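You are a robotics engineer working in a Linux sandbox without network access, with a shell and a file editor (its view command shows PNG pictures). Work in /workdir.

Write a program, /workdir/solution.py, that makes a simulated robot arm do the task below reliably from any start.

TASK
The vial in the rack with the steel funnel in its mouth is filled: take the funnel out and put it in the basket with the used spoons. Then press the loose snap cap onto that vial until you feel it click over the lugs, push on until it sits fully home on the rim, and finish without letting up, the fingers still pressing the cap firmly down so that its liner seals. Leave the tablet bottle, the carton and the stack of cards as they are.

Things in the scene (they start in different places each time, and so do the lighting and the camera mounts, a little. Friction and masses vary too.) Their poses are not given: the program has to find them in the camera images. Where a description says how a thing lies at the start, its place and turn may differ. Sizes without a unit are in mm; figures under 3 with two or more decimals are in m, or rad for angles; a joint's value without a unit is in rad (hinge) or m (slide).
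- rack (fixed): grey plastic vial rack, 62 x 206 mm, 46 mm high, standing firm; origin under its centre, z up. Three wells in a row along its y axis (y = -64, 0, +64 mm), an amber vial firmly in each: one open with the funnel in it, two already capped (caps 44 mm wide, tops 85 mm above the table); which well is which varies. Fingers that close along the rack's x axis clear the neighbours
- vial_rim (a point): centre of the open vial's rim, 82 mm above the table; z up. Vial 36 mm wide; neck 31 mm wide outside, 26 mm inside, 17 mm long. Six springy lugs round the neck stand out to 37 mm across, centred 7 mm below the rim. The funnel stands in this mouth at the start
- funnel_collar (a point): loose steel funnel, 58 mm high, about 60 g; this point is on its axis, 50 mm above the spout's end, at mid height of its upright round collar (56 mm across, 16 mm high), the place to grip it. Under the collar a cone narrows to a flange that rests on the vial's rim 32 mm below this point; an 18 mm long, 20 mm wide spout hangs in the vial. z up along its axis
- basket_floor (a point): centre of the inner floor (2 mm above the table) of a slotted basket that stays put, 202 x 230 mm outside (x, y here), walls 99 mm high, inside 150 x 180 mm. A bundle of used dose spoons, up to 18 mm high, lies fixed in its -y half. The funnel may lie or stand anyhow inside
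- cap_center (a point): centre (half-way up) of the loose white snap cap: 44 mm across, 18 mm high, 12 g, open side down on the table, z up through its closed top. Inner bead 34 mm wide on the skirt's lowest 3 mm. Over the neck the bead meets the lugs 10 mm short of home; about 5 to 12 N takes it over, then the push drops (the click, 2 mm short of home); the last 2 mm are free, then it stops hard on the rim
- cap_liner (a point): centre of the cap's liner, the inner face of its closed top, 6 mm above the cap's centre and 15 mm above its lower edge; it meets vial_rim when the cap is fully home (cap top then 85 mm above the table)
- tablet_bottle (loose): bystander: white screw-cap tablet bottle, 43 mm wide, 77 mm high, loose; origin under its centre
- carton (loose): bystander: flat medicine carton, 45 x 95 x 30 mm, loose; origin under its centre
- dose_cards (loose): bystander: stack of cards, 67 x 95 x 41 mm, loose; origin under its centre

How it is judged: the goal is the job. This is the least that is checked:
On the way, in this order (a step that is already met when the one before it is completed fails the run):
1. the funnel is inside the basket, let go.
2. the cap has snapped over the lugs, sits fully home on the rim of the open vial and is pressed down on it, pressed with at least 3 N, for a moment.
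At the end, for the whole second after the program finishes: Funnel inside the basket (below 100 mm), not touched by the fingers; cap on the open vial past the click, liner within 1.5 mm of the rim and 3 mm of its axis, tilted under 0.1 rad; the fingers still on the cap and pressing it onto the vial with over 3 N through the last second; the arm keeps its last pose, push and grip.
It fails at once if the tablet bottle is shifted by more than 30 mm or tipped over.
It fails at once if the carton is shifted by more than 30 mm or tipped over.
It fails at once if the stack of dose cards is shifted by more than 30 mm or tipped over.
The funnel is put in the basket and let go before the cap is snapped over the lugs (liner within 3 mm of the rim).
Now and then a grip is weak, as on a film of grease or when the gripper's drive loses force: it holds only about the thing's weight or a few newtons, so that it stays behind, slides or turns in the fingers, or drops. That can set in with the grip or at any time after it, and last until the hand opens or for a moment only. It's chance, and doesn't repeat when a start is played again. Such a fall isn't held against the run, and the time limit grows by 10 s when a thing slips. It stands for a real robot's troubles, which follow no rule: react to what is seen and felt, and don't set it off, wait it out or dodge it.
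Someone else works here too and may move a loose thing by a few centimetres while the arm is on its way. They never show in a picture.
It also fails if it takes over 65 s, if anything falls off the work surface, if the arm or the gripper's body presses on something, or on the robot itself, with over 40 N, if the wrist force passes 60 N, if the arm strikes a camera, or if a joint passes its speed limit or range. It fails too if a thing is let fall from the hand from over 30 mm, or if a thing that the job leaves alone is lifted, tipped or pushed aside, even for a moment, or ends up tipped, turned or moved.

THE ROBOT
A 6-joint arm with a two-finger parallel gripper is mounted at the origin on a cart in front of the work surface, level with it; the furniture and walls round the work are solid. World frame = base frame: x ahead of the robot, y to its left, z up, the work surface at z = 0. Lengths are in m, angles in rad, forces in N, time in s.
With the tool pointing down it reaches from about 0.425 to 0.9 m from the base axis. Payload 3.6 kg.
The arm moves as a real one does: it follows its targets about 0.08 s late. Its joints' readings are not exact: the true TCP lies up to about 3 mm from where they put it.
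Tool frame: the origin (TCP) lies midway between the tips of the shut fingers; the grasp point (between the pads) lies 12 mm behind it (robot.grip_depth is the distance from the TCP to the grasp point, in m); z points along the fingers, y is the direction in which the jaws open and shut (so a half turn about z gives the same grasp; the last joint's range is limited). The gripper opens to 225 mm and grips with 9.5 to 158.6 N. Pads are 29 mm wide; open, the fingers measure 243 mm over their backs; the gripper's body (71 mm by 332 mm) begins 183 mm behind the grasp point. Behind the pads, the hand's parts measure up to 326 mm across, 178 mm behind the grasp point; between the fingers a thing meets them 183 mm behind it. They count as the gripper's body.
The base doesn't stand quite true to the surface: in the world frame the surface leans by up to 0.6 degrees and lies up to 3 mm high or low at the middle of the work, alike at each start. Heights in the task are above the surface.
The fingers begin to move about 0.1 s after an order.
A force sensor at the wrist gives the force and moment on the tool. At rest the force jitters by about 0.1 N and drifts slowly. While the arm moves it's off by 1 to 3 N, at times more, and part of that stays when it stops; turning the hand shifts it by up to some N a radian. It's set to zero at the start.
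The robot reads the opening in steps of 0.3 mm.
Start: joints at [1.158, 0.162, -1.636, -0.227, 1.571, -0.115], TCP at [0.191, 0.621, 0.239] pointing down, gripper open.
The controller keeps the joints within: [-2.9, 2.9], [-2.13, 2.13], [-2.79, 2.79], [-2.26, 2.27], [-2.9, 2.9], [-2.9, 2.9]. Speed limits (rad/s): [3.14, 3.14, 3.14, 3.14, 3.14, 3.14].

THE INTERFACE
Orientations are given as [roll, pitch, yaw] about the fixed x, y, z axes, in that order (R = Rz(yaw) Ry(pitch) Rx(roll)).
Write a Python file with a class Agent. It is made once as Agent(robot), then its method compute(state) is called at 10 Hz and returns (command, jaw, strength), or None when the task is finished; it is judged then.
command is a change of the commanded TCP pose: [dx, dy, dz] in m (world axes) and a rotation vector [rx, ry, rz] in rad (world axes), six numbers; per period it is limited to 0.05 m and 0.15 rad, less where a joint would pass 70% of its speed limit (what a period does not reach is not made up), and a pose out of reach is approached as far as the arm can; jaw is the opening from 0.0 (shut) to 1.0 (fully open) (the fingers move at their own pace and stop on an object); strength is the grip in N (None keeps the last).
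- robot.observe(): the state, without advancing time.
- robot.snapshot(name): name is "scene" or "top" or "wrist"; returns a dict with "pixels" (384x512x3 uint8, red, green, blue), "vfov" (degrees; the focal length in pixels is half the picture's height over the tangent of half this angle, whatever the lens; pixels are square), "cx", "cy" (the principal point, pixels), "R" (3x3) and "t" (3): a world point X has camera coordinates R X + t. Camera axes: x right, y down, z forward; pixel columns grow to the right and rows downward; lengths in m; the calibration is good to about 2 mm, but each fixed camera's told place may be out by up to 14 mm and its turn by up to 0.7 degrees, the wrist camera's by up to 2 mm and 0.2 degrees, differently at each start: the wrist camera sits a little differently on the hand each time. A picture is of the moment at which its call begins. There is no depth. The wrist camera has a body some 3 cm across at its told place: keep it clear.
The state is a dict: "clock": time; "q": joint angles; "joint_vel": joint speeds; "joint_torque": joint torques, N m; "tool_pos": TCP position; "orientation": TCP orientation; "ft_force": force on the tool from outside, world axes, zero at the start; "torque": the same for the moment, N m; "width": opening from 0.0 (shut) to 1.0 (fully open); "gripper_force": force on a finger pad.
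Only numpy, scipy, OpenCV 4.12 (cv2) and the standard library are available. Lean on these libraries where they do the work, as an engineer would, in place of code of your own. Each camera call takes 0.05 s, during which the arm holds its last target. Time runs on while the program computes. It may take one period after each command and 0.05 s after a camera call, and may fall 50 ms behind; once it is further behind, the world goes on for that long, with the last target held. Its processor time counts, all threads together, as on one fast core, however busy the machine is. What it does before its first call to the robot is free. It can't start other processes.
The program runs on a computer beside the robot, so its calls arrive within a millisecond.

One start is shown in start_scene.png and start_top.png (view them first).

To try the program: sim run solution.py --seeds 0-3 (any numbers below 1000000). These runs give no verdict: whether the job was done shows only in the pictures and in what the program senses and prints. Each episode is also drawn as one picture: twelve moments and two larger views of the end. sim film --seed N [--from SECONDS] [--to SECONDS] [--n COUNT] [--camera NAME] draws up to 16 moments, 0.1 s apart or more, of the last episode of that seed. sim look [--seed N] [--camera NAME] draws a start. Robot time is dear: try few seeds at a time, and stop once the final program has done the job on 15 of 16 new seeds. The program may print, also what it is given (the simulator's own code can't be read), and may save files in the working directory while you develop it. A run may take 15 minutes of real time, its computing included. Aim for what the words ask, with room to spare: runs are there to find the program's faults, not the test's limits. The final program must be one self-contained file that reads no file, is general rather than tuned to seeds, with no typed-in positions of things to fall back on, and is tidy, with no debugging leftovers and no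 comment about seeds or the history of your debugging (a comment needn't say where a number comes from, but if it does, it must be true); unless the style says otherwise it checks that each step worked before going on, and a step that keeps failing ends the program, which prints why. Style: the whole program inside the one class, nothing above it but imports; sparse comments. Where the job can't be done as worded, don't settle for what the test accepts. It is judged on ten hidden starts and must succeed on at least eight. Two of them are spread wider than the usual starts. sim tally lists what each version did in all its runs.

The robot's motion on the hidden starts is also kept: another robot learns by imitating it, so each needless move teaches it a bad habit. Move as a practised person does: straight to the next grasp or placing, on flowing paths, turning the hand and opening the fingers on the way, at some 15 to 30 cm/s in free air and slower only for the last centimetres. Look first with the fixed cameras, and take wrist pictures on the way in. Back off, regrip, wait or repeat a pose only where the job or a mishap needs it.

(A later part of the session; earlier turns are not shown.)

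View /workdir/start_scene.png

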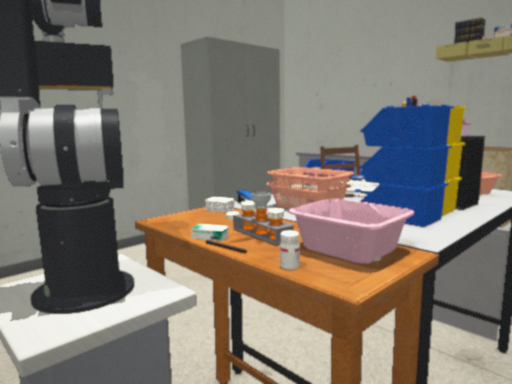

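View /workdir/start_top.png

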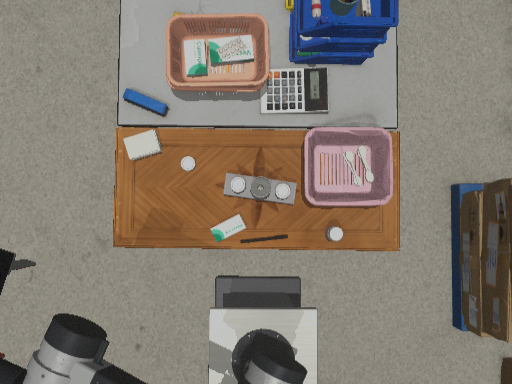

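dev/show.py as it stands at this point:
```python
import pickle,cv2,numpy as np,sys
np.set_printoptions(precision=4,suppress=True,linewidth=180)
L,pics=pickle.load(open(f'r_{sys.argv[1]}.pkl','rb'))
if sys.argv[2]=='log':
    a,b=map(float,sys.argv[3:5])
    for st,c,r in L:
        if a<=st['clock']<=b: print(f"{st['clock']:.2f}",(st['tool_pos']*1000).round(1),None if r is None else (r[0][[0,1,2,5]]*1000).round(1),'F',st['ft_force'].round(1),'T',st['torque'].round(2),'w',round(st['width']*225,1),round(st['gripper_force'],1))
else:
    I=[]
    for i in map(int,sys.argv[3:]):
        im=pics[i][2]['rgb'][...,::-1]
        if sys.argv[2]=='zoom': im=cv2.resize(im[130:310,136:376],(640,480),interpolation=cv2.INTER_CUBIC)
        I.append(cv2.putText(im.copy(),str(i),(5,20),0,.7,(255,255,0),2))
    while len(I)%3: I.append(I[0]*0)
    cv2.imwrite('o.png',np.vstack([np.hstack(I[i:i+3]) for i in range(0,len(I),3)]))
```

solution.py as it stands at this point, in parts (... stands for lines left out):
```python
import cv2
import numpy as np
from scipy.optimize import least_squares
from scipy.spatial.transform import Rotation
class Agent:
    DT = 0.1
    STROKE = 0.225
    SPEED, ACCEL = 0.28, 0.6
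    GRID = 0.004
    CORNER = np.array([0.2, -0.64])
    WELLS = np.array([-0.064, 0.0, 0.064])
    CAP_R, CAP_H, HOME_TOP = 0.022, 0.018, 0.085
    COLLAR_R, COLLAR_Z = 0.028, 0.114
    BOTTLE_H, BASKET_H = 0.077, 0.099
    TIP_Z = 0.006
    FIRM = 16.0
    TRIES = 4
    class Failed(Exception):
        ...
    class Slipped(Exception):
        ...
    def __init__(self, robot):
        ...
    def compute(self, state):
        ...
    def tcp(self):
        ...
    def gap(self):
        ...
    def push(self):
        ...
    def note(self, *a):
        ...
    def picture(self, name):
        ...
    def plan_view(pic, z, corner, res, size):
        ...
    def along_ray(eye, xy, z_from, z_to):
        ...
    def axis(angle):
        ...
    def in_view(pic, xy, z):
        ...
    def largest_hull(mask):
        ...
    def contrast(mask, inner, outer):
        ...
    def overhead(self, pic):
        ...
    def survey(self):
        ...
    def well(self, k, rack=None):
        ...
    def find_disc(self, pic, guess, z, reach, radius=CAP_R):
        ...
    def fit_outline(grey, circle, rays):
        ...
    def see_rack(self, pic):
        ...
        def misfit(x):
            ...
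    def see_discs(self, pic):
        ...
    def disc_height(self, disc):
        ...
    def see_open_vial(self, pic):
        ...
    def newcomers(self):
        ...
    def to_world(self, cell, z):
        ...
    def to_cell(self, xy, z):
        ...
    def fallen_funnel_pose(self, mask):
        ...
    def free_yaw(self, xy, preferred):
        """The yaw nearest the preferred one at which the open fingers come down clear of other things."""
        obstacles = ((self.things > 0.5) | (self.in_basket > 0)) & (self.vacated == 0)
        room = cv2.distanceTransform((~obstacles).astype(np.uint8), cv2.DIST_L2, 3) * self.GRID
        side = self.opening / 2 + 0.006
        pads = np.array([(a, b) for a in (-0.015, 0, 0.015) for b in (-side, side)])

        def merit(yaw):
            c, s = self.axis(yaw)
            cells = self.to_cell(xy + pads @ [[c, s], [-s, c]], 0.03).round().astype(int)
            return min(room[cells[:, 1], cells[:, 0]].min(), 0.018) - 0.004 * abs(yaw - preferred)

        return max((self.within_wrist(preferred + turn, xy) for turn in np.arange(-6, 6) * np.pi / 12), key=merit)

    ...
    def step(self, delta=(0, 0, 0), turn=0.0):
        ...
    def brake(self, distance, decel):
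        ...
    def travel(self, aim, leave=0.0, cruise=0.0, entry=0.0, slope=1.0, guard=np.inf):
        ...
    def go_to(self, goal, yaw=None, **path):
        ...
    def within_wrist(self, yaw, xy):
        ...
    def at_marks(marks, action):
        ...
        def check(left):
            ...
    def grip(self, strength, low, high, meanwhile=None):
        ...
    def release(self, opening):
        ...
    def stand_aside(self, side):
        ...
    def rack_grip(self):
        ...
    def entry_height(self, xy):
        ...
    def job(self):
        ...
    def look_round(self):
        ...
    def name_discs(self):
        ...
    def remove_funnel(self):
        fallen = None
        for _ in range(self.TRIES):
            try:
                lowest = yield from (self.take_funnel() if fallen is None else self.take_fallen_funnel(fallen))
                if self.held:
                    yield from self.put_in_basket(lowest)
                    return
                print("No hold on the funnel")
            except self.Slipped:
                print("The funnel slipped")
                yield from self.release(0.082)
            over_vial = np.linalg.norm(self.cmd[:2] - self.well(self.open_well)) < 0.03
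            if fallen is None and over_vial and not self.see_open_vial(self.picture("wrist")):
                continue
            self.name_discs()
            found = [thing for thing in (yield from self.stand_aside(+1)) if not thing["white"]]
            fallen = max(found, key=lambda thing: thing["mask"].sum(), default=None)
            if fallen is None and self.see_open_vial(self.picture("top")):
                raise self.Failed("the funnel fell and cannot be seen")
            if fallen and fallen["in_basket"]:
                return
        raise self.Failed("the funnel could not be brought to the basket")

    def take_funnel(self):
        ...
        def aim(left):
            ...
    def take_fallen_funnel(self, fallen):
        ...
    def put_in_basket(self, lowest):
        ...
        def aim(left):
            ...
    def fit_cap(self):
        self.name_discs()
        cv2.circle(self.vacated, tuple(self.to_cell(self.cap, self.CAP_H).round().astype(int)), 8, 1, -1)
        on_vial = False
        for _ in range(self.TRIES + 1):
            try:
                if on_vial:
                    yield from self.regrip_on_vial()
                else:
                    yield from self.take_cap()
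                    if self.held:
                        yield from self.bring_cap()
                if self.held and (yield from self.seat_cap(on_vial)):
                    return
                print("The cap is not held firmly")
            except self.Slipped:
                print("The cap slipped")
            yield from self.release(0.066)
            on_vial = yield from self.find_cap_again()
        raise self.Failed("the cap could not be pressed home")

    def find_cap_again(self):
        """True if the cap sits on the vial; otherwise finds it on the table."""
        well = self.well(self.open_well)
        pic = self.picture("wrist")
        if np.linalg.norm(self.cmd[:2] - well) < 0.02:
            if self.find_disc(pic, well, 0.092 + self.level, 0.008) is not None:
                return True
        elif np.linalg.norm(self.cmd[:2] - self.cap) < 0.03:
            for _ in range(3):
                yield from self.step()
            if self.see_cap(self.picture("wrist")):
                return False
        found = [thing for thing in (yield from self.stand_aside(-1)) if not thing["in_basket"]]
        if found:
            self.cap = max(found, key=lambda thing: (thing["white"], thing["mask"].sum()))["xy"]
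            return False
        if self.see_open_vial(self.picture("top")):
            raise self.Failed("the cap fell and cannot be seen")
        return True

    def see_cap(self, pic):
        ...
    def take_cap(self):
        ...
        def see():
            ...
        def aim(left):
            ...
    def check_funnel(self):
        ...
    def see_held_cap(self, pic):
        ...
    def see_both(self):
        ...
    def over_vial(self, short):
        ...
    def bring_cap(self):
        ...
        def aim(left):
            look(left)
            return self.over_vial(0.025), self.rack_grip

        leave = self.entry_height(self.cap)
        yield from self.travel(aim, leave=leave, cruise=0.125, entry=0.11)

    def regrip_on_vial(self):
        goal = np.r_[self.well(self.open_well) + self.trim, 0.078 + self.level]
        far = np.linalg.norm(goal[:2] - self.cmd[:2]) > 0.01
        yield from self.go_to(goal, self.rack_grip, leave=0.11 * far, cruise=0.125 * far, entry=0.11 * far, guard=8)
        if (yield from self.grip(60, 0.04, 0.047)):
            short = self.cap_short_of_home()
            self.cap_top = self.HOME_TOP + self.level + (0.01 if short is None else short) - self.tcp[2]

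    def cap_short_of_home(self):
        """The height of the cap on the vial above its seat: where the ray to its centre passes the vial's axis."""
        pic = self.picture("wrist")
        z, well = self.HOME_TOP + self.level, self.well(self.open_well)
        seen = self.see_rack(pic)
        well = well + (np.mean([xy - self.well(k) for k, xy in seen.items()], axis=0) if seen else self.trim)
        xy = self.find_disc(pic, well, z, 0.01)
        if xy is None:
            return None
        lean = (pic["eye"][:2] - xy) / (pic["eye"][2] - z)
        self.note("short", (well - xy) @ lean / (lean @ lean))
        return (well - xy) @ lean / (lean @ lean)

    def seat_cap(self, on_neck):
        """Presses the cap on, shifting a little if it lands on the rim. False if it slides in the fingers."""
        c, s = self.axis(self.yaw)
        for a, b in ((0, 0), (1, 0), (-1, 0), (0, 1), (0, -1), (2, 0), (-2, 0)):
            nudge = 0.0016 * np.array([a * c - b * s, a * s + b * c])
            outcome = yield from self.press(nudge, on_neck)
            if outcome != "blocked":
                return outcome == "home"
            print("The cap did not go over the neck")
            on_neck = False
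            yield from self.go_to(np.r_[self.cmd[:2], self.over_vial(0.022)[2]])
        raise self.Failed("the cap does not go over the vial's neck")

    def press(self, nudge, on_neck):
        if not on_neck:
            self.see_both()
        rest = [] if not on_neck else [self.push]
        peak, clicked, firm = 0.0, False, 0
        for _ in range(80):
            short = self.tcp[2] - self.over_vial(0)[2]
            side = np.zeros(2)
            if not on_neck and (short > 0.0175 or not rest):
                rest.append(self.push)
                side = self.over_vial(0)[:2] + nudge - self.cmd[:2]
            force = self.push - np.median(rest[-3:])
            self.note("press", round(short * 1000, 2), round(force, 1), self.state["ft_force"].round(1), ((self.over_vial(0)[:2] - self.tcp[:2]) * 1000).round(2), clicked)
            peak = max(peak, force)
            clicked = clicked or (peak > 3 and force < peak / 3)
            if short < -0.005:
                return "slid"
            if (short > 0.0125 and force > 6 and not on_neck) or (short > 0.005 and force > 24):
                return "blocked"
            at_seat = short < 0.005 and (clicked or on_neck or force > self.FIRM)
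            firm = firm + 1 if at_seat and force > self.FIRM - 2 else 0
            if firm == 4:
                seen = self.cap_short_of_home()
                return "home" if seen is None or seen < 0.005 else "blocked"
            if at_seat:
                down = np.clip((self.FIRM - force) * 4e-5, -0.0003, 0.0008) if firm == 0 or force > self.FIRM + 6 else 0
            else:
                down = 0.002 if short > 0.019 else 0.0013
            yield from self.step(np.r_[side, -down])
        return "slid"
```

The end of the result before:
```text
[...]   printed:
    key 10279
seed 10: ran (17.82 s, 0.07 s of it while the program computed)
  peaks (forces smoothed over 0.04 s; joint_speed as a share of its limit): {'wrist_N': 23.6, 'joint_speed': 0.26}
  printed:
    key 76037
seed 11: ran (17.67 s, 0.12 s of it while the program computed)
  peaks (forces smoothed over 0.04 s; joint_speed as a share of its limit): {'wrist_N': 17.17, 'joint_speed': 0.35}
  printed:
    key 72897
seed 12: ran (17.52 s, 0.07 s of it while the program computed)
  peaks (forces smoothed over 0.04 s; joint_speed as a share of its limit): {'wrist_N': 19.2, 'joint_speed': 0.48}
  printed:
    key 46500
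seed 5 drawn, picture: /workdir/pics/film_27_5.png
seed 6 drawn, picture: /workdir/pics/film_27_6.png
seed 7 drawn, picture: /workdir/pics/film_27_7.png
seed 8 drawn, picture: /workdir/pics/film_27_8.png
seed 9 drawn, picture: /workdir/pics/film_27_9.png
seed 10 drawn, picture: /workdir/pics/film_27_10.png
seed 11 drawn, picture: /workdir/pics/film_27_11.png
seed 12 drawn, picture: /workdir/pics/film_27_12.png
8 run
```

```bash
cd /workdir/dev; head -110 r_63608.txt | cut -c1-130; python3 show.py 63608 zoom 5 13 14 15 16 17;  python3 show.py 63608 log 10 16
```

View /workdir/dev/o.png

```text
0.00 PIC 0 top [0.1906 0.6211 0.238 ] 0.0
2.03 PIC 1 wrist [0.386  0.2457 0.1866] 0.278
2.03 disc 0.085 [0.5562 0.0892] 22.27 0.29 0.48 72
2.03 disc 0.0475 [0.3623 0.2943] 20.67 0.98 0.88 72
2.58 PIC 2 wrist [0.4506 0.1226 0.1715] 0.278
2.58 disc 0.085 [0.5481 0.0259] 22.02 0.38 0.47 72
2.58 disc 0.085 [0.5564 0.0894] 21.99 0.85 0.82 72
2.58 rack [ 0.5452  0.0264 -0.1745  0.    ]
2.58 disc 0.0475 [0.3665 0.2858] 20.79 1.0 0.88 72
3.13 PIC 3 wrist [0.5083 0.0064 0.1483] 0.195
3.13 disc 0.085 [0.5482 0.0259] 21.51 0.67 0.65 72
3.13 disc 0.085 [0.5566 0.0892] 21.16 1.0 0.77 72
3.13 rack [ 5.476e-01  2.590e-02 -1.459e-01 -2.000e-04]
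3.68 PIC 4 wrist [ 0.5431 -0.0379  0.135 ] 0.0
3.68 disc 0.0848 [0.5485 0.0261] 21.12 1.0 0.77 72
3.68 disc 0.0848 [0.5565 0.0892] 21.3 1.0 0.72 72
3.68 rack [ 0.5484  0.0259 -0.127  -0.0009]
3.68 disc 0.0475 [ 0.3869 -0.0884] 21.35 1.0 0.85 38
4.23 PIC 5 wrist [ 0.5409 -0.0375  0.1027] 0.0
4.23 disc 0.0841 [0.5483 0.0261] 21.16 1.0 0.78 72
4.23 disc 0.0841 [0.5564 0.0893] 21.42 0.98 0.71 72
4.23 rack [ 0.5484  0.0259 -0.1268 -0.0013]
4.23 disc 0.0475 [ 0.3859 -0.0893] 21.43 1.0 0.85 38
4.38 grip [-0.00040279 -0.00010943 -0.00067036] 0.05529740727563817 24.944020206101047
5.08 PIC 6 wrist [ 0.5414 -0.0595  0.1578] 0.18
5.08 disc 0.0837 [0.5484 0.026 ] 21.27 1.0 0.78 72
5.08 disc 0.0837 [0.5563 0.0892] 21.5 1.0 0.71 72
5.08 rack [ 0.5484  0.0259 -0.1267 -0.0013]
5.08 disc 0.0475 [ 0.3876 -0.0861] 21.28 1.0 0.86 39
5.83 PIC 7 wrist [ 0.5665 -0.2258  0.1704] 0.144
5.83 disc 0.0475 [ 0.3861 -0.0738] 20.59 0.92 0.85 72
7.28 heights [np.float64(0.0755254624262578), np.float64(0.016419327282858547)]
9.58 PIC 8 wrist [0.4229 0.1518 0.1319] 0.28
9.58 disc 0.0837 [0.5492 0.0235] 21.9 0.9 0.81 72
9.58 disc 0.0837 [0.5575 0.087 ] 21.7 0.59 0.76 72
9.58 rack [ 0.5484  0.0259 -0.1267 -0.0007]
9.58 disc 0.0173 [0.3602 0.2886] 22.25 1.0 0.87 72
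10.13 PIC 9 wrist [0.3737 0.2641 0.1171] 0.143
10.13 disc 0.0843 [0.5571 0.0866] 22.01 1.0 0.85 72
10.13 rack [ 5.484e-01  2.590e-02 -1.268e-01  3.000e-04]
10.13 disc 0.0183 [0.3607 0.2888] 22.19 0.98 0.87 72
10.38 PIC 10 wrist [0.3656 0.2842 0.0834] 0.053
10.38 disc 0.0183 [0.3605 0.2888] 22.12 1.0 0.87 72
10.73 PIC 11 wrist [0.3633 0.2881 0.0332] 0.0
10.73 disc 0.0183 [0.3606 0.2889] 21.97 1.0 0.87 72
11.28 PIC 12 top [0.3614 0.2891 0.0075] 0.0
11.28 new 173 [ 0.575 -0.256] 110.0 180.0 True
11.28 funnel seen True
11.53 grip [-0.00029032 -0.00054683 -0.00078275] 0.042863670728453256 60.003029090705624
11.53 PIC 13 wrist [0.3609 0.2894 0.0071] 0.0
11.53 disc 0.0183 [0.3606 0.2879] 21.71 1.0 0.87 72
11.53 offset [-0.00083574 -0.00134434] 0.011217252882143033
13.88 PIC 14 wrist [ 0.543  -0.0363  0.1149] 0.0
13.88 disc 0.0853 [0.5484 0.0262] 21.13 0.98 0.77 72
13.88 disc 0.0853 [0.5563 0.0893] 21.31 0.96 0.71 72
13.88 rack [ 5.484e-01  2.590e-02 -1.266e-01 -1.000e-04]
13.88 disc 0.1261 [ 0.5442 -0.0368] 21.44 0.95 0.85 72
13.88 offset [-0.00034808 -0.00127041] 0.011217252882143033
14.13 PIC 15 wrist [ 0.5403 -0.0362  0.1014] 0.0
14.13 disc 0.0849 [0.5484 0.0262] 21.1 0.98 0.77 72
14.13 disc 0.0849 [0.5564 0.0893] 21.3 0.96 0.71 72
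14.13 rack [ 5.484e-01  2.590e-02 -1.266e-01 -5.000e-04]
14.13 disc 0.1127 [ 0.5416 -0.0367] 21.42 0.85 0.84 72
14.13 offset [-0.00035489 -0.00134578] 0.011217252882143033
14.13 press 28.14 0.0 [-0.9  0.4 -0.7] [-1.31 -0.34] False
14.28 press 25.75 0.4 [ 0.5 -0.1  0.1] [-0.79 -0.37] False
14.38 press 23.69 0.0 [ 0.3 -0.3 -0.1] [-0.59 -0.39] False
14.48 press 21.48 0.0 [ 0.1 -0.3  0.1] [-0.37 -0.42] False
14.58 press 19.39 0.3 [ 0.3 -0.3  0.4] [-0.28 -0.43] False
14.68 press 17.33 0.6 [ 0.  -0.1  0.7] [-0.23 -0.44] False
14.78 press 15.5 -0.1 [ 0.2 -0.7 -0. ] [-0.09 -0.19] False
14.88 press 14.2 0.3 [-0.2 -0.3  0.3] [-0.11 -0.17] False
14.98 press 13.25 8.2 [-1.8  1.5  8.3] [-0.47 -0.11] False
15.28 PIC 16 wrist [ 0.5375 -0.0359  0.0877] 0.0
15.28 disc 0.0845 [0.5483 0.0262] 21.12 1.0 0.77 72
15.28 disc 0.0845 [0.5564 0.0892] 21.38 1.0 0.7 72
15.28 rack [ 0.5483  0.0259 -0.1269 -0.0008]
15.28 disc 0.0989 [ 0.5389 -0.0363] 21.4 0.85 0.85 72
15.28 offset [-0.00025175 -0.00148126] 0.011217252882143033
15.28 press 14.7 0.0 [13.5  2.2 -4.1] [ 1.5  -0.66] False
15.43 press 17.21 5.1 [10.5  1.6  1. ] [ 1.59 -0.65] False
15.53 press 17.21 4.9 [10.3  1.4  0.8] [ 1.58 -0.64] False
15.63 press 17.3 3.4 [ 3.8  2.2 -0.7] [ 1.42 -0.59] False
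15.73 press 17.82 2.0 [-0.1 -0.2 -0. ] [ 0.43 -0.33] False
15.83 press 17.64 0.7 [ 0.6 -0.5  0.7] [-0.63 -0.1 ] False
15.93 press 16.2 0.2 [-0.5  0.   0.2] [-0.42 -0.14] True
16.03 press 14.78 0.1 [-0.1  0.   0.1] [-0.33 -0.41] True
16.13 press 13.63 7.0 [-2.5 -0.6  7. ] [-0.53 -0.86] True
16.43 PIC 17 wrist [ 0.5376 -0.0349  0.0877] 0.0
16.43 disc 0.0842 [0.5483 0.0261] 21.13 1.0 0.77 72
16.43 disc 0.0842 [0.5565 0.0893] 21.3 0.96 0.71 72
16.43 rack [ 0.5483  0.0259 -0.1271 -0.001 ]
16.43 disc 0.0989 [ 0.539  -0.0354] 21.52 0.82 0.85 72
16.43 offset [-0.0002748  -0.00147846] 0.011217252882143033
16.43 press 14.92 0.0 [13.  -4.6 -4. ] [ 1.43 -1.57] False
16.58 press 17.27 4.2 [10.3 -3.3  0.1] [ 1.48 -1.59] False
16.68 press 17.26 4.5 [ 9.5 -0.2  0.4] [ 1.52 -1.25] False
16.78 press 17.33 3.8 [ 2.5 -0.  -0.3] [ 1.37 -1.2 ] False
16.88 press 18.02 1.9 [ 0.1 -0.1 -0.2] [ 0.29 -0.95] False
16.98 press 17.69 1.0 [ 0.8 -0.1  0.8] [-0.49 -0.29] False
17.08 press 16.18 0.9 [-0.   0.7  0.7] [-0.19  0.29] True
17.18 press 14.68 1.2 [-0.1  2.8  0.9] [0.01 0.65] True
17.28 press 13.58 11.0 [-4.7  4.  10.7] [-0.21  0.96] True
17.58 PIC 18 wrist [ 0.5377 -0.0368  0.0876] 0.0
17.58 disc 0.084 [0.5484 0.0261] 21.17 1.0 0.78 72
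17.58 disc 0.084 [0.5564 0.0894] 21.34 0.96 0.7 72
17.58 rack [ 0.5483  0.026  -0.1269 -0.0011]
17.58 disc 0.0988 [ 0.5391 -0.0372] 21.25 0.9 0.84 72
17.58 offset [-0.00025543 -0.00145294] 0.011217252882143033
17.58 press 14.93 0.0 [14.9  5.8 -3.5] [1.32 0.34] False
10.03 [379.7 247.6 127. ] [ -5.8  13.1 -15.    0. ] F [-0.   0.3  4.4] T [ 0.13 -0.06 -0.02] w 75.9 0.0
10.13 [373.7 264.1 117.1] [ -3.7   9.1 -16.9   0. ] F [1.1 1.7 3. ] T [ 0.13  0.   -0.02] w 75.9 0.0
10.28 [368.  276.7 100.6] [ -2.    4.9 -20.4   0. ] F [ 0.2 -2.2  2. ] T [-0.09 -0.11  0.  ] w 75.9 0.0
10.38 [365.6 284.2  83.4] [ -0.3   0.5 -17.4   0. ] F [-0.4  0.4  0.6] T [ 0.09  0.   -0.01] w 75.9 0.0
10.53 [363.6 287.9  62.6] [  0.    0.  -14.4   0. ] F [0.9 0.6 3.5] T [ 0.07 -0.04 -0.01] w 75.9 0.0
10.63 [363.6 288.3  47.1] [  0.    0.  -11.4   0. ] F [ 0.8  0.9 -0.2] T [ 0.    0.02 -0.  ] w 75.9 0.0
10.73 [363.3 288.1  33.2] [ 0.1  0.1 -8.4  0. ] F [1.  0.8 0.1] T [-0.  0.  0.] w 75.9 0.0
10.88 [363.2 288.3  22. ] [ 0.   0.  -5.4  0. ] F [-0.  -0.3  1.6] T [ 0.03 -0.01 -0.01] w 75.9 0.0
10.98 [363.2 288.5  14.9] [ 0.   0.  -2.2  0. ] F [0.2 0.3 0.5] T [0.01 0.01 0.01] w 75.9 0.0
11.08 [362.7 288.6  10. ] [0. 0. 0. 0.] F [1.  0.4 0. ] T [-0.02 -0.01 -0.01] w 75.9 0.0
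11.18 [361.9 288.8   7.9] [0. 0. 0. 0.] F [ 0.6  0.  -0.6] T [-0.   -0.01 -0.  ] w 75.9 0.0
11.28 [361.4 289.1   7.5] [0. 0. 0. 0.] F [-0.1  0.4 -0. ] T [ 0.03  0.02 -0.01] w 67.7 0.0
11.43 [360.9 289.4   7.2] [0. 0. 0. 0.] F [-0.1 -0.   0.5] T [ 0.02  0.01 -0.01] w 48.1 0.0
11.53 [360.9 289.4   7.1] [0.  0.  1.5 0. ] F [ 0.5 -0.6  1.8] T [-0.15  0.01 -0.  ] w 42.9 60.0
11.68 [360.9 289.5   7.1] [0.  0.  4.5 0. ] F [ 0.8 -0.6  2.1] T [-0.15 -0.1  -0.01] w 42.9 60.0
11.78 [359.1 288.5   7.2] [ 0.   0.  10.5  0. ] F [ 0.1 -0.  -0.7] T [ 0.05 -0.07  0.  ] w 42.9 60.0
11.88 [355.8 286.7  11.3] [ 0.   0.  16.5  0. ] F [-0.2 -1.5 -1.4] T [-0.04  0.05 -0.02] w 42.9 60.0
11.98 [355.9 286.7  23.3] [ 2.9 -5.3 17.3 25. ] F [ 0.8  0.2 -2.2] T [ 0.03 -0.03 -0.  ] w 42.9 60.0
12.08 [356.6 286.3  39.9] [  5.8 -10.5  17.3  50. ] F [-0.1  2.9 -1.2] T [ 0.22  0.04 -0.03] w 42.9 60.0
12.18 [360.1 280.5  57.2] [  8.7 -15.8  17.3  75. ] F [ 0.6 -0.5  1.9] T [ 0.16  0.01 -0.01] w 42.9 60.0
12.28 [366.8 269.   74.4] [ 11.4 -20.9  14.8 100. ] F [ 1.2  2.2 -1. ] T [ 0.16  0.01 -0.  ] w 42.9 60.0
12.38 [376.6 252.2  90.8] [ 12.3 -22.4  11.3 100. ] F [1.4 0.2 2.2] T [ 0.16 -0.01 -0.02] w 42.9 60.0
12.48 [388.5 231.5 104.6] [ 13.1 -23.8   6.9 100. ] F [1.5 1.  0. ] T [ 0.09 -0.03  0.  ] w 42.9 60.0
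12.58 [401.2 208.9 114.6] [ 13.5 -24.5   0.9 100. ] F [0.5 0.2 1. ] T [ 0.08 -0.05  0.01] w 42.9 60.0
12.68 [414.6 185.2 119.8] [ 13.5 -24.6  -0.  100. ] F [-0.6 -0.9 -0.9] T [ 0.02 -0.02 -0.  ] w 42.9 60.0
12.78 [428.6 161.1 122.7] [ 13.5 -24.6  -0.  100. ] F [ 1.3 -1.3  2.7] T [ 0.03 -0.06  0.  ] w 42.9 60.0
12.88 [441.1 136.6 122.7] [ 13.5 -24.6   0.   99.5] F [-0.1 -0.2 -0.9] T [ 0.01 -0.02  0.01] w 42.9 60.0
12.98 [453.2 112.2 121.9] [ 13.5 -24.6   0.   79.5] F [-2.8  0.2 -0.8] T [ 0.04 -0.03  0.01] w 42.9 60.0
13.08 [466.3  88.1 121.7] [ 13.5 -24.6   0.   59.5] F [0.4 0.8 0.4] T [ 0.03 -0.04  0.02] w 42.9 60.0
13.18 [480.   63.9 121.8] [ 12.7 -23.2   0.   39.5] F [-0.8 -0.2 -1.7] T [ 0.03 -0.04  0.  ] w 42.9 60.0
13.28 [493.3  40.1 121.8] [ 10.5 -19.2   0.   19.2] F [-0.5  1.5 -1. ] T [-0.01 -0.07  0.01] w 42.9 60.0
13.38 [505.4  18.5 121.9] [  8.4 -15.3   0.    0. ] F [-0.7 -0.1  0.7] T [-0.07 -0.08  0.02] w 42.9 60.0
13.48 [515.4   0.6 121.9] [  6.2 -11.3   0.    0. ] F [ 0.1 -1.   1. ] T [-0.09 -0.1   0.02] w 42.9 60.0
13.58 [524.  -13.8 122.3] [ 4.  -7.4 -2.9  0. ] F [-0.3 -0.2  0.1] T [-0.06 -0.03  0.01] w 43.8 1.8
13.68 [531.8 -25.2 122.9] [ 1.8 -3.2 -8.9  0. ] F [ 0.1 -1.1  0.6] T [-0.1  -0.1   0.02] w 42.2 60.0
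13.78 [537.4 -32.5 119.6] [ 0.   0.  -7.8  0. ] F [-0.7 -1.3  0.6] T [-0.09  0.09  0.01] w 42.2 60.0
13.88 [543.  -36.3 114.9] [-0.1  0.1 -5.   0.3] F [ 1.4 -1.1  2.3] T [-0.13 -0.18  0.01] w 42.2 60.0
14.03 [541.2 -36.3 105.8] [ 0.   0.  -1.6  0. ] F [-0.   0.3  0.4] T [0.   0.03 0.01] w 42.2 60.0
14.13 [540.3 -36.2 101.4] [ 0.  0. -2.  0.] F [-0.9  0.4 -0.7] T [0.01 0.04 0.01] w 42.2 60.0
14.28 [539.8 -36.1  99.1] [ 0.  0. -2.  0.] F [ 0.5 -0.1  0.1] T [-0.01  0.    0.02] w 42.2 60.0
14.38 [539.6 -36.1  97. ] [ 0.  0. -2.  0.] F [ 0.3 -0.3 -0.1] T [ 0.    0.01 -0.  ] w 42.2 60.0
14.48 [539.4 -36.1  94.8] [ 0.  0. -2.  0.] F [ 0.1 -0.3  0.1] T [-0.01  0.01  0.01] w 42.2 60.0
14.58 [539.3 -36.1  92.7] [ 0.  0. -2.  0.] F [ 0.3 -0.3  0.4] T [0.02 0.02 0.01] w 42.2 60.0
14.68 [539.2 -36.1  90.6] [ 0.   0.  -1.3  0. ] F [ 0.  -0.1  0.7] T [-0.01  0.01  0.  ] w 42.2 60.0
14.78 [539.1 -36.3  88.8] [ 0.   0.  -1.3  0. ] F [ 0.2 -0.7 -0. ] T [-0.02  0.03  0.01] w 42.2 60.0
14.88 [539.1 -36.3  87.5] [ 0.   0.  -1.3  0. ] F [-0.2 -0.3  0.3] T [0.01 0.03 0.  ] w 42.2 60.0
14.98 [539.5 -36.4  86.6] [0.  0.  1.5 0. ] F [-1.8  1.5  8.3] T [ 0.48  0.89 -0.01] w 42.2 60.0
15.08 [539.8 -36.5  86.4] [0.  0.  4.5 0. ] F [-2.5  0.9  8.9] T [ 0.35  0.99 -0.01] w 42.2 60.0
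15.18 [539.3 -36.4  86.2] [0.  0.  4.5 0. ] F [ 1.3 -0.2  9.5] T [ 0.03 -0.49 -0.  ] w 42.2 60.0
15.28 [537.5 -35.9  87.7] [ 0.2  1.6 -1.3  0. ] F [13.5  2.2 -4.1] T [ 0.96 -5.11  0.04] w 42.2 60.0
15.43 [537.4 -35.9  90.2] [ 0.   0.  -1.3  0. ] F [10.5  1.6  1. ] T [ 0.57 -3.82  0.03] w 42.2 60.0
15.53 [537.4 -35.9  90.2] [ 0.   0.  -1.3  0. ] F [10.3  1.4  0.8] T [ 0.54 -3.86  0.04] w 42.2 60.0
15.63 [537.6 -35.9  90.3] [ 0.   0.  -1.3  0. ] F [ 3.8  2.2 -0.7] T [ 0.85 -1.46  0.06] w 42.2 60.0
15.73 [538.5 -36.2  90.8] [ 0.   0.  -1.3  0. ] F [-0.1 -0.2 -0. ] T [-0.01  0.03  0.  ] w 42.2 60.0
15.83 [539.6 -36.4  90.6] [ 0.   0.  -1.3  0. ] F [ 0.6 -0.5  0.7] T [-0.01 -0.01 -0.  ] w 42.2 60.0
15.93 [539.4 -36.4  89.2] [ 0.   0.  -1.3  0. ] F [-0.5  0.   0.2] T [ 0.01  0.02 -0.  ] w 42.2 60.0
```

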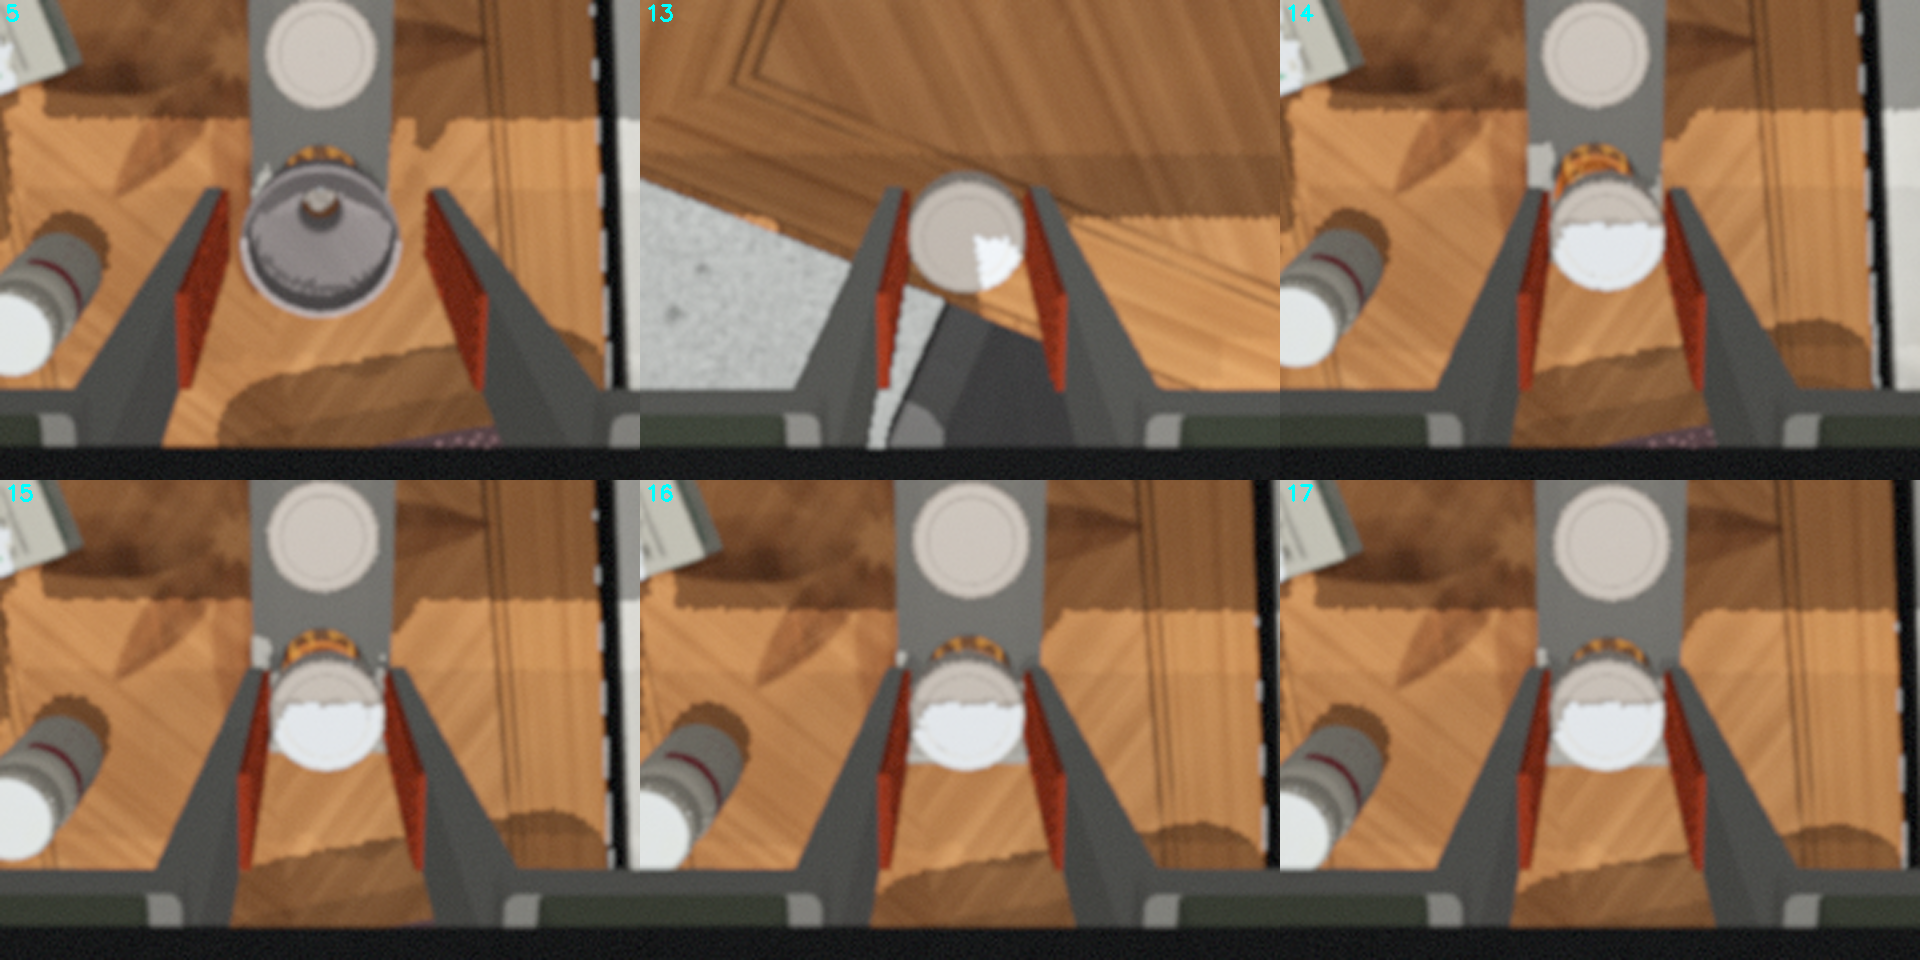

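```bash
cd /workdir; python3 - <<'E'
s=open('solution.py').read()
a=s.index("    def regrip_on_vial")
s=s[:a]+'''    def cap_short_of_home(self):
        """The height of the cap on the vial above its seat: where the ray to its centre passes the vial's axis."""
        pic = self.picture("wrist")
        z, well = self.HOME_TOP + self.level, self.well(self.open_well) + self.trim
        xy = self.find_disc(pic, well, z, 0.01)
        if xy is None:
            return None
        lean = (pic["eye"][:2] - xy) / (pic["eye"][2] - z)
        self.note("short", (well - xy) @ lean / (lean @ lean))
        return (well - xy) @ lean / (lean @ lean)

    def press_held(self):
        self.see_both()
        home = self.over_vial(0)
        return (yield from self.press(home, lugs_below=0.0123))

    def press_from_above(self):
        """For a cap that has shifted in the grip and now sits loose on the neck: the shut fingertips press it on."""
        home = np.r_[self.well(self.open_well) + self.trim, self.HOME_TOP + self.level]
        far = np.linalg.norm(home[:2] - self.cmd[:2]) > 0.01
        yield from self.go_to(home + [0, 0, 0.024], self.rack_grip, leave=0.105, cruise=0.125 * far, entry=0.115 * far)
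        self.opening = 0.0
        for _ in range(10):
            yield from self.step()
            if self.gap < 0.02:
                break
        return (yield from self.press(home, lugs_below=np.inf))

    def press(self, home, lugs_below):
        """Pushes down through the click to a firm stop at `home` and keeps the push. False if it goes otherwise."""
        rest, peak, clicked, firm = self.push, 0.0, False, 0
        side = home[:2] - self.cmd[:2]
        for _ in range(60):
            short, force = self.tcp[2] - home[2], self.push - rest
            if short > 0.016 and abs(force) < 2:
                rest += force / 2
            peak = max(peak, force)
            clicked = clicked or (peak > 3 and force < peak / 3)
            self.note("press", round(short * 1000, 2), round(force, 1), self.state["ft_force"].round(1), ((home[:2] - self.tcp[:2]) * 1000).round(2), clicked, round(self.state["gripper_force"]))
            if short < -0.005 or (short > lugs_below and force > 4):
                return False
            seated = short < (0.0025 if self.held else 0.004)
            if not seated and force > 22:
                return False
            firm = firm + 1 if seated and force > self.FIRM - 2 else 0
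            if firm == 4:
                return clicked or not self.held
            if firm:
                down = min(0, (self.FIRM + 6 - force) * 3e-5)
            elif short > 0.019:
                down = 0.002
            elif short < 0.003:
                down = min((self.FIRM - force) * 4e-5, 0.0008)
            else:
                down = np.clip((26 - force) * 5e-5, 0.0002, 0.0012)
            yield from self.step(np.r_[side, -down])
            side = np.zeros(2)
        return False
'''
a=s.index("        on_vial = False\n"); b=s.index("    def find_cap_again")
s=s[:a]+'''        for _ in range(self.TRIES):
            try:
                yield from self.take_cap()
                if self.held:
                    yield from self.bring_cap()
                    if (yield from self.press_held()):
                        return
                print("The cap is not where it should be in the fingers")
            except self.Slipped:
                print("The cap slipped")
            yield from self.release(0.06)
            if (yield from self.find_cap_again()):
                if (yield from self.press_from_above()):
                    return
                raise self.Failed("the cap does not go over the vial's neck")
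        raise self.Failed("the cap could not be brought to the vial")

'''+s[b:]
s=s.replace('''        obstacles = ((self.things > 0.5) | (self.in_basket > 0)) & (self.vacated == 0)
''','''        solid = cv2.morphologyEx(self.things, cv2.MORPH_OPEN, np.ones((3, 3))) > 0.5
        obstacles = (solid | (self.in_basket > 0)) & (self.vacated == 0)
''')
open('solution.py','w').write(s)
E
cat > dev/fault.py <<'E'
import sys,os,json;sys.path.insert(0,'/workdir/dev')
import numpy as np, run
F=json.load(open('/workdir/dev/fault.json'))
class Agent(run.Agent):
    def over_vial(s,short):
        p=super().over_vial(short); return p+np.r_[F.get('off',[0,0]),0]
    def step(s,delta=(0,0,0),turn=0.):
        d=F.get('drop')
        if d and s.held and abs(s.held-d['w'])<.005 and not getattr(s,'dropped',0):
            s.n=getattr(s,'n',0)+1
            if s.n==d['n']:
                s.dropped=1;o=s.opening;s.opening=s.held+.008
                for _ in range(3): yield from super().step(delta,turn)
                s.opening=o;return
        yield from super().step(delta,turn)
E
echo '{"off":[0,0.003]}' > dev/fault.json; sim run dev/fault.py --seeds 5;echo '{"off":[0.004,0.001]}' > dev/fault.json; sim run dev/fault.py --seeds 7
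```

```text
seed 5: ran (20.22 s, 0.07 s of it while the program computed)
  peaks (forces smoothed over 0.04 s; joint_speed as a share of its limit): {'wrist_N': 17.06, 'joint_speed': 0.32}
  printed:
    The cap is not where it should be in the fingers
    key 63608
seed 5 drawn, picture: /workdir/pics/film_28_5.png
1 run
seed 7: ran (31.38 s, 0.08 s of it while the program computed)
  peaks (forces smoothed over 0.04 s; joint_speed as a share of its limit): {'wrist_N': 25.15, 'joint_speed': 0.33}
  printed:
    The cap is not where it should be in the fingers
    The cap is not where it should be in the fingers
    Stopped: the cap does not go over the vial's neck
    key 76726
seed 7 drawn, picture: /workdir/pics/film_29_7.png
1 run
```

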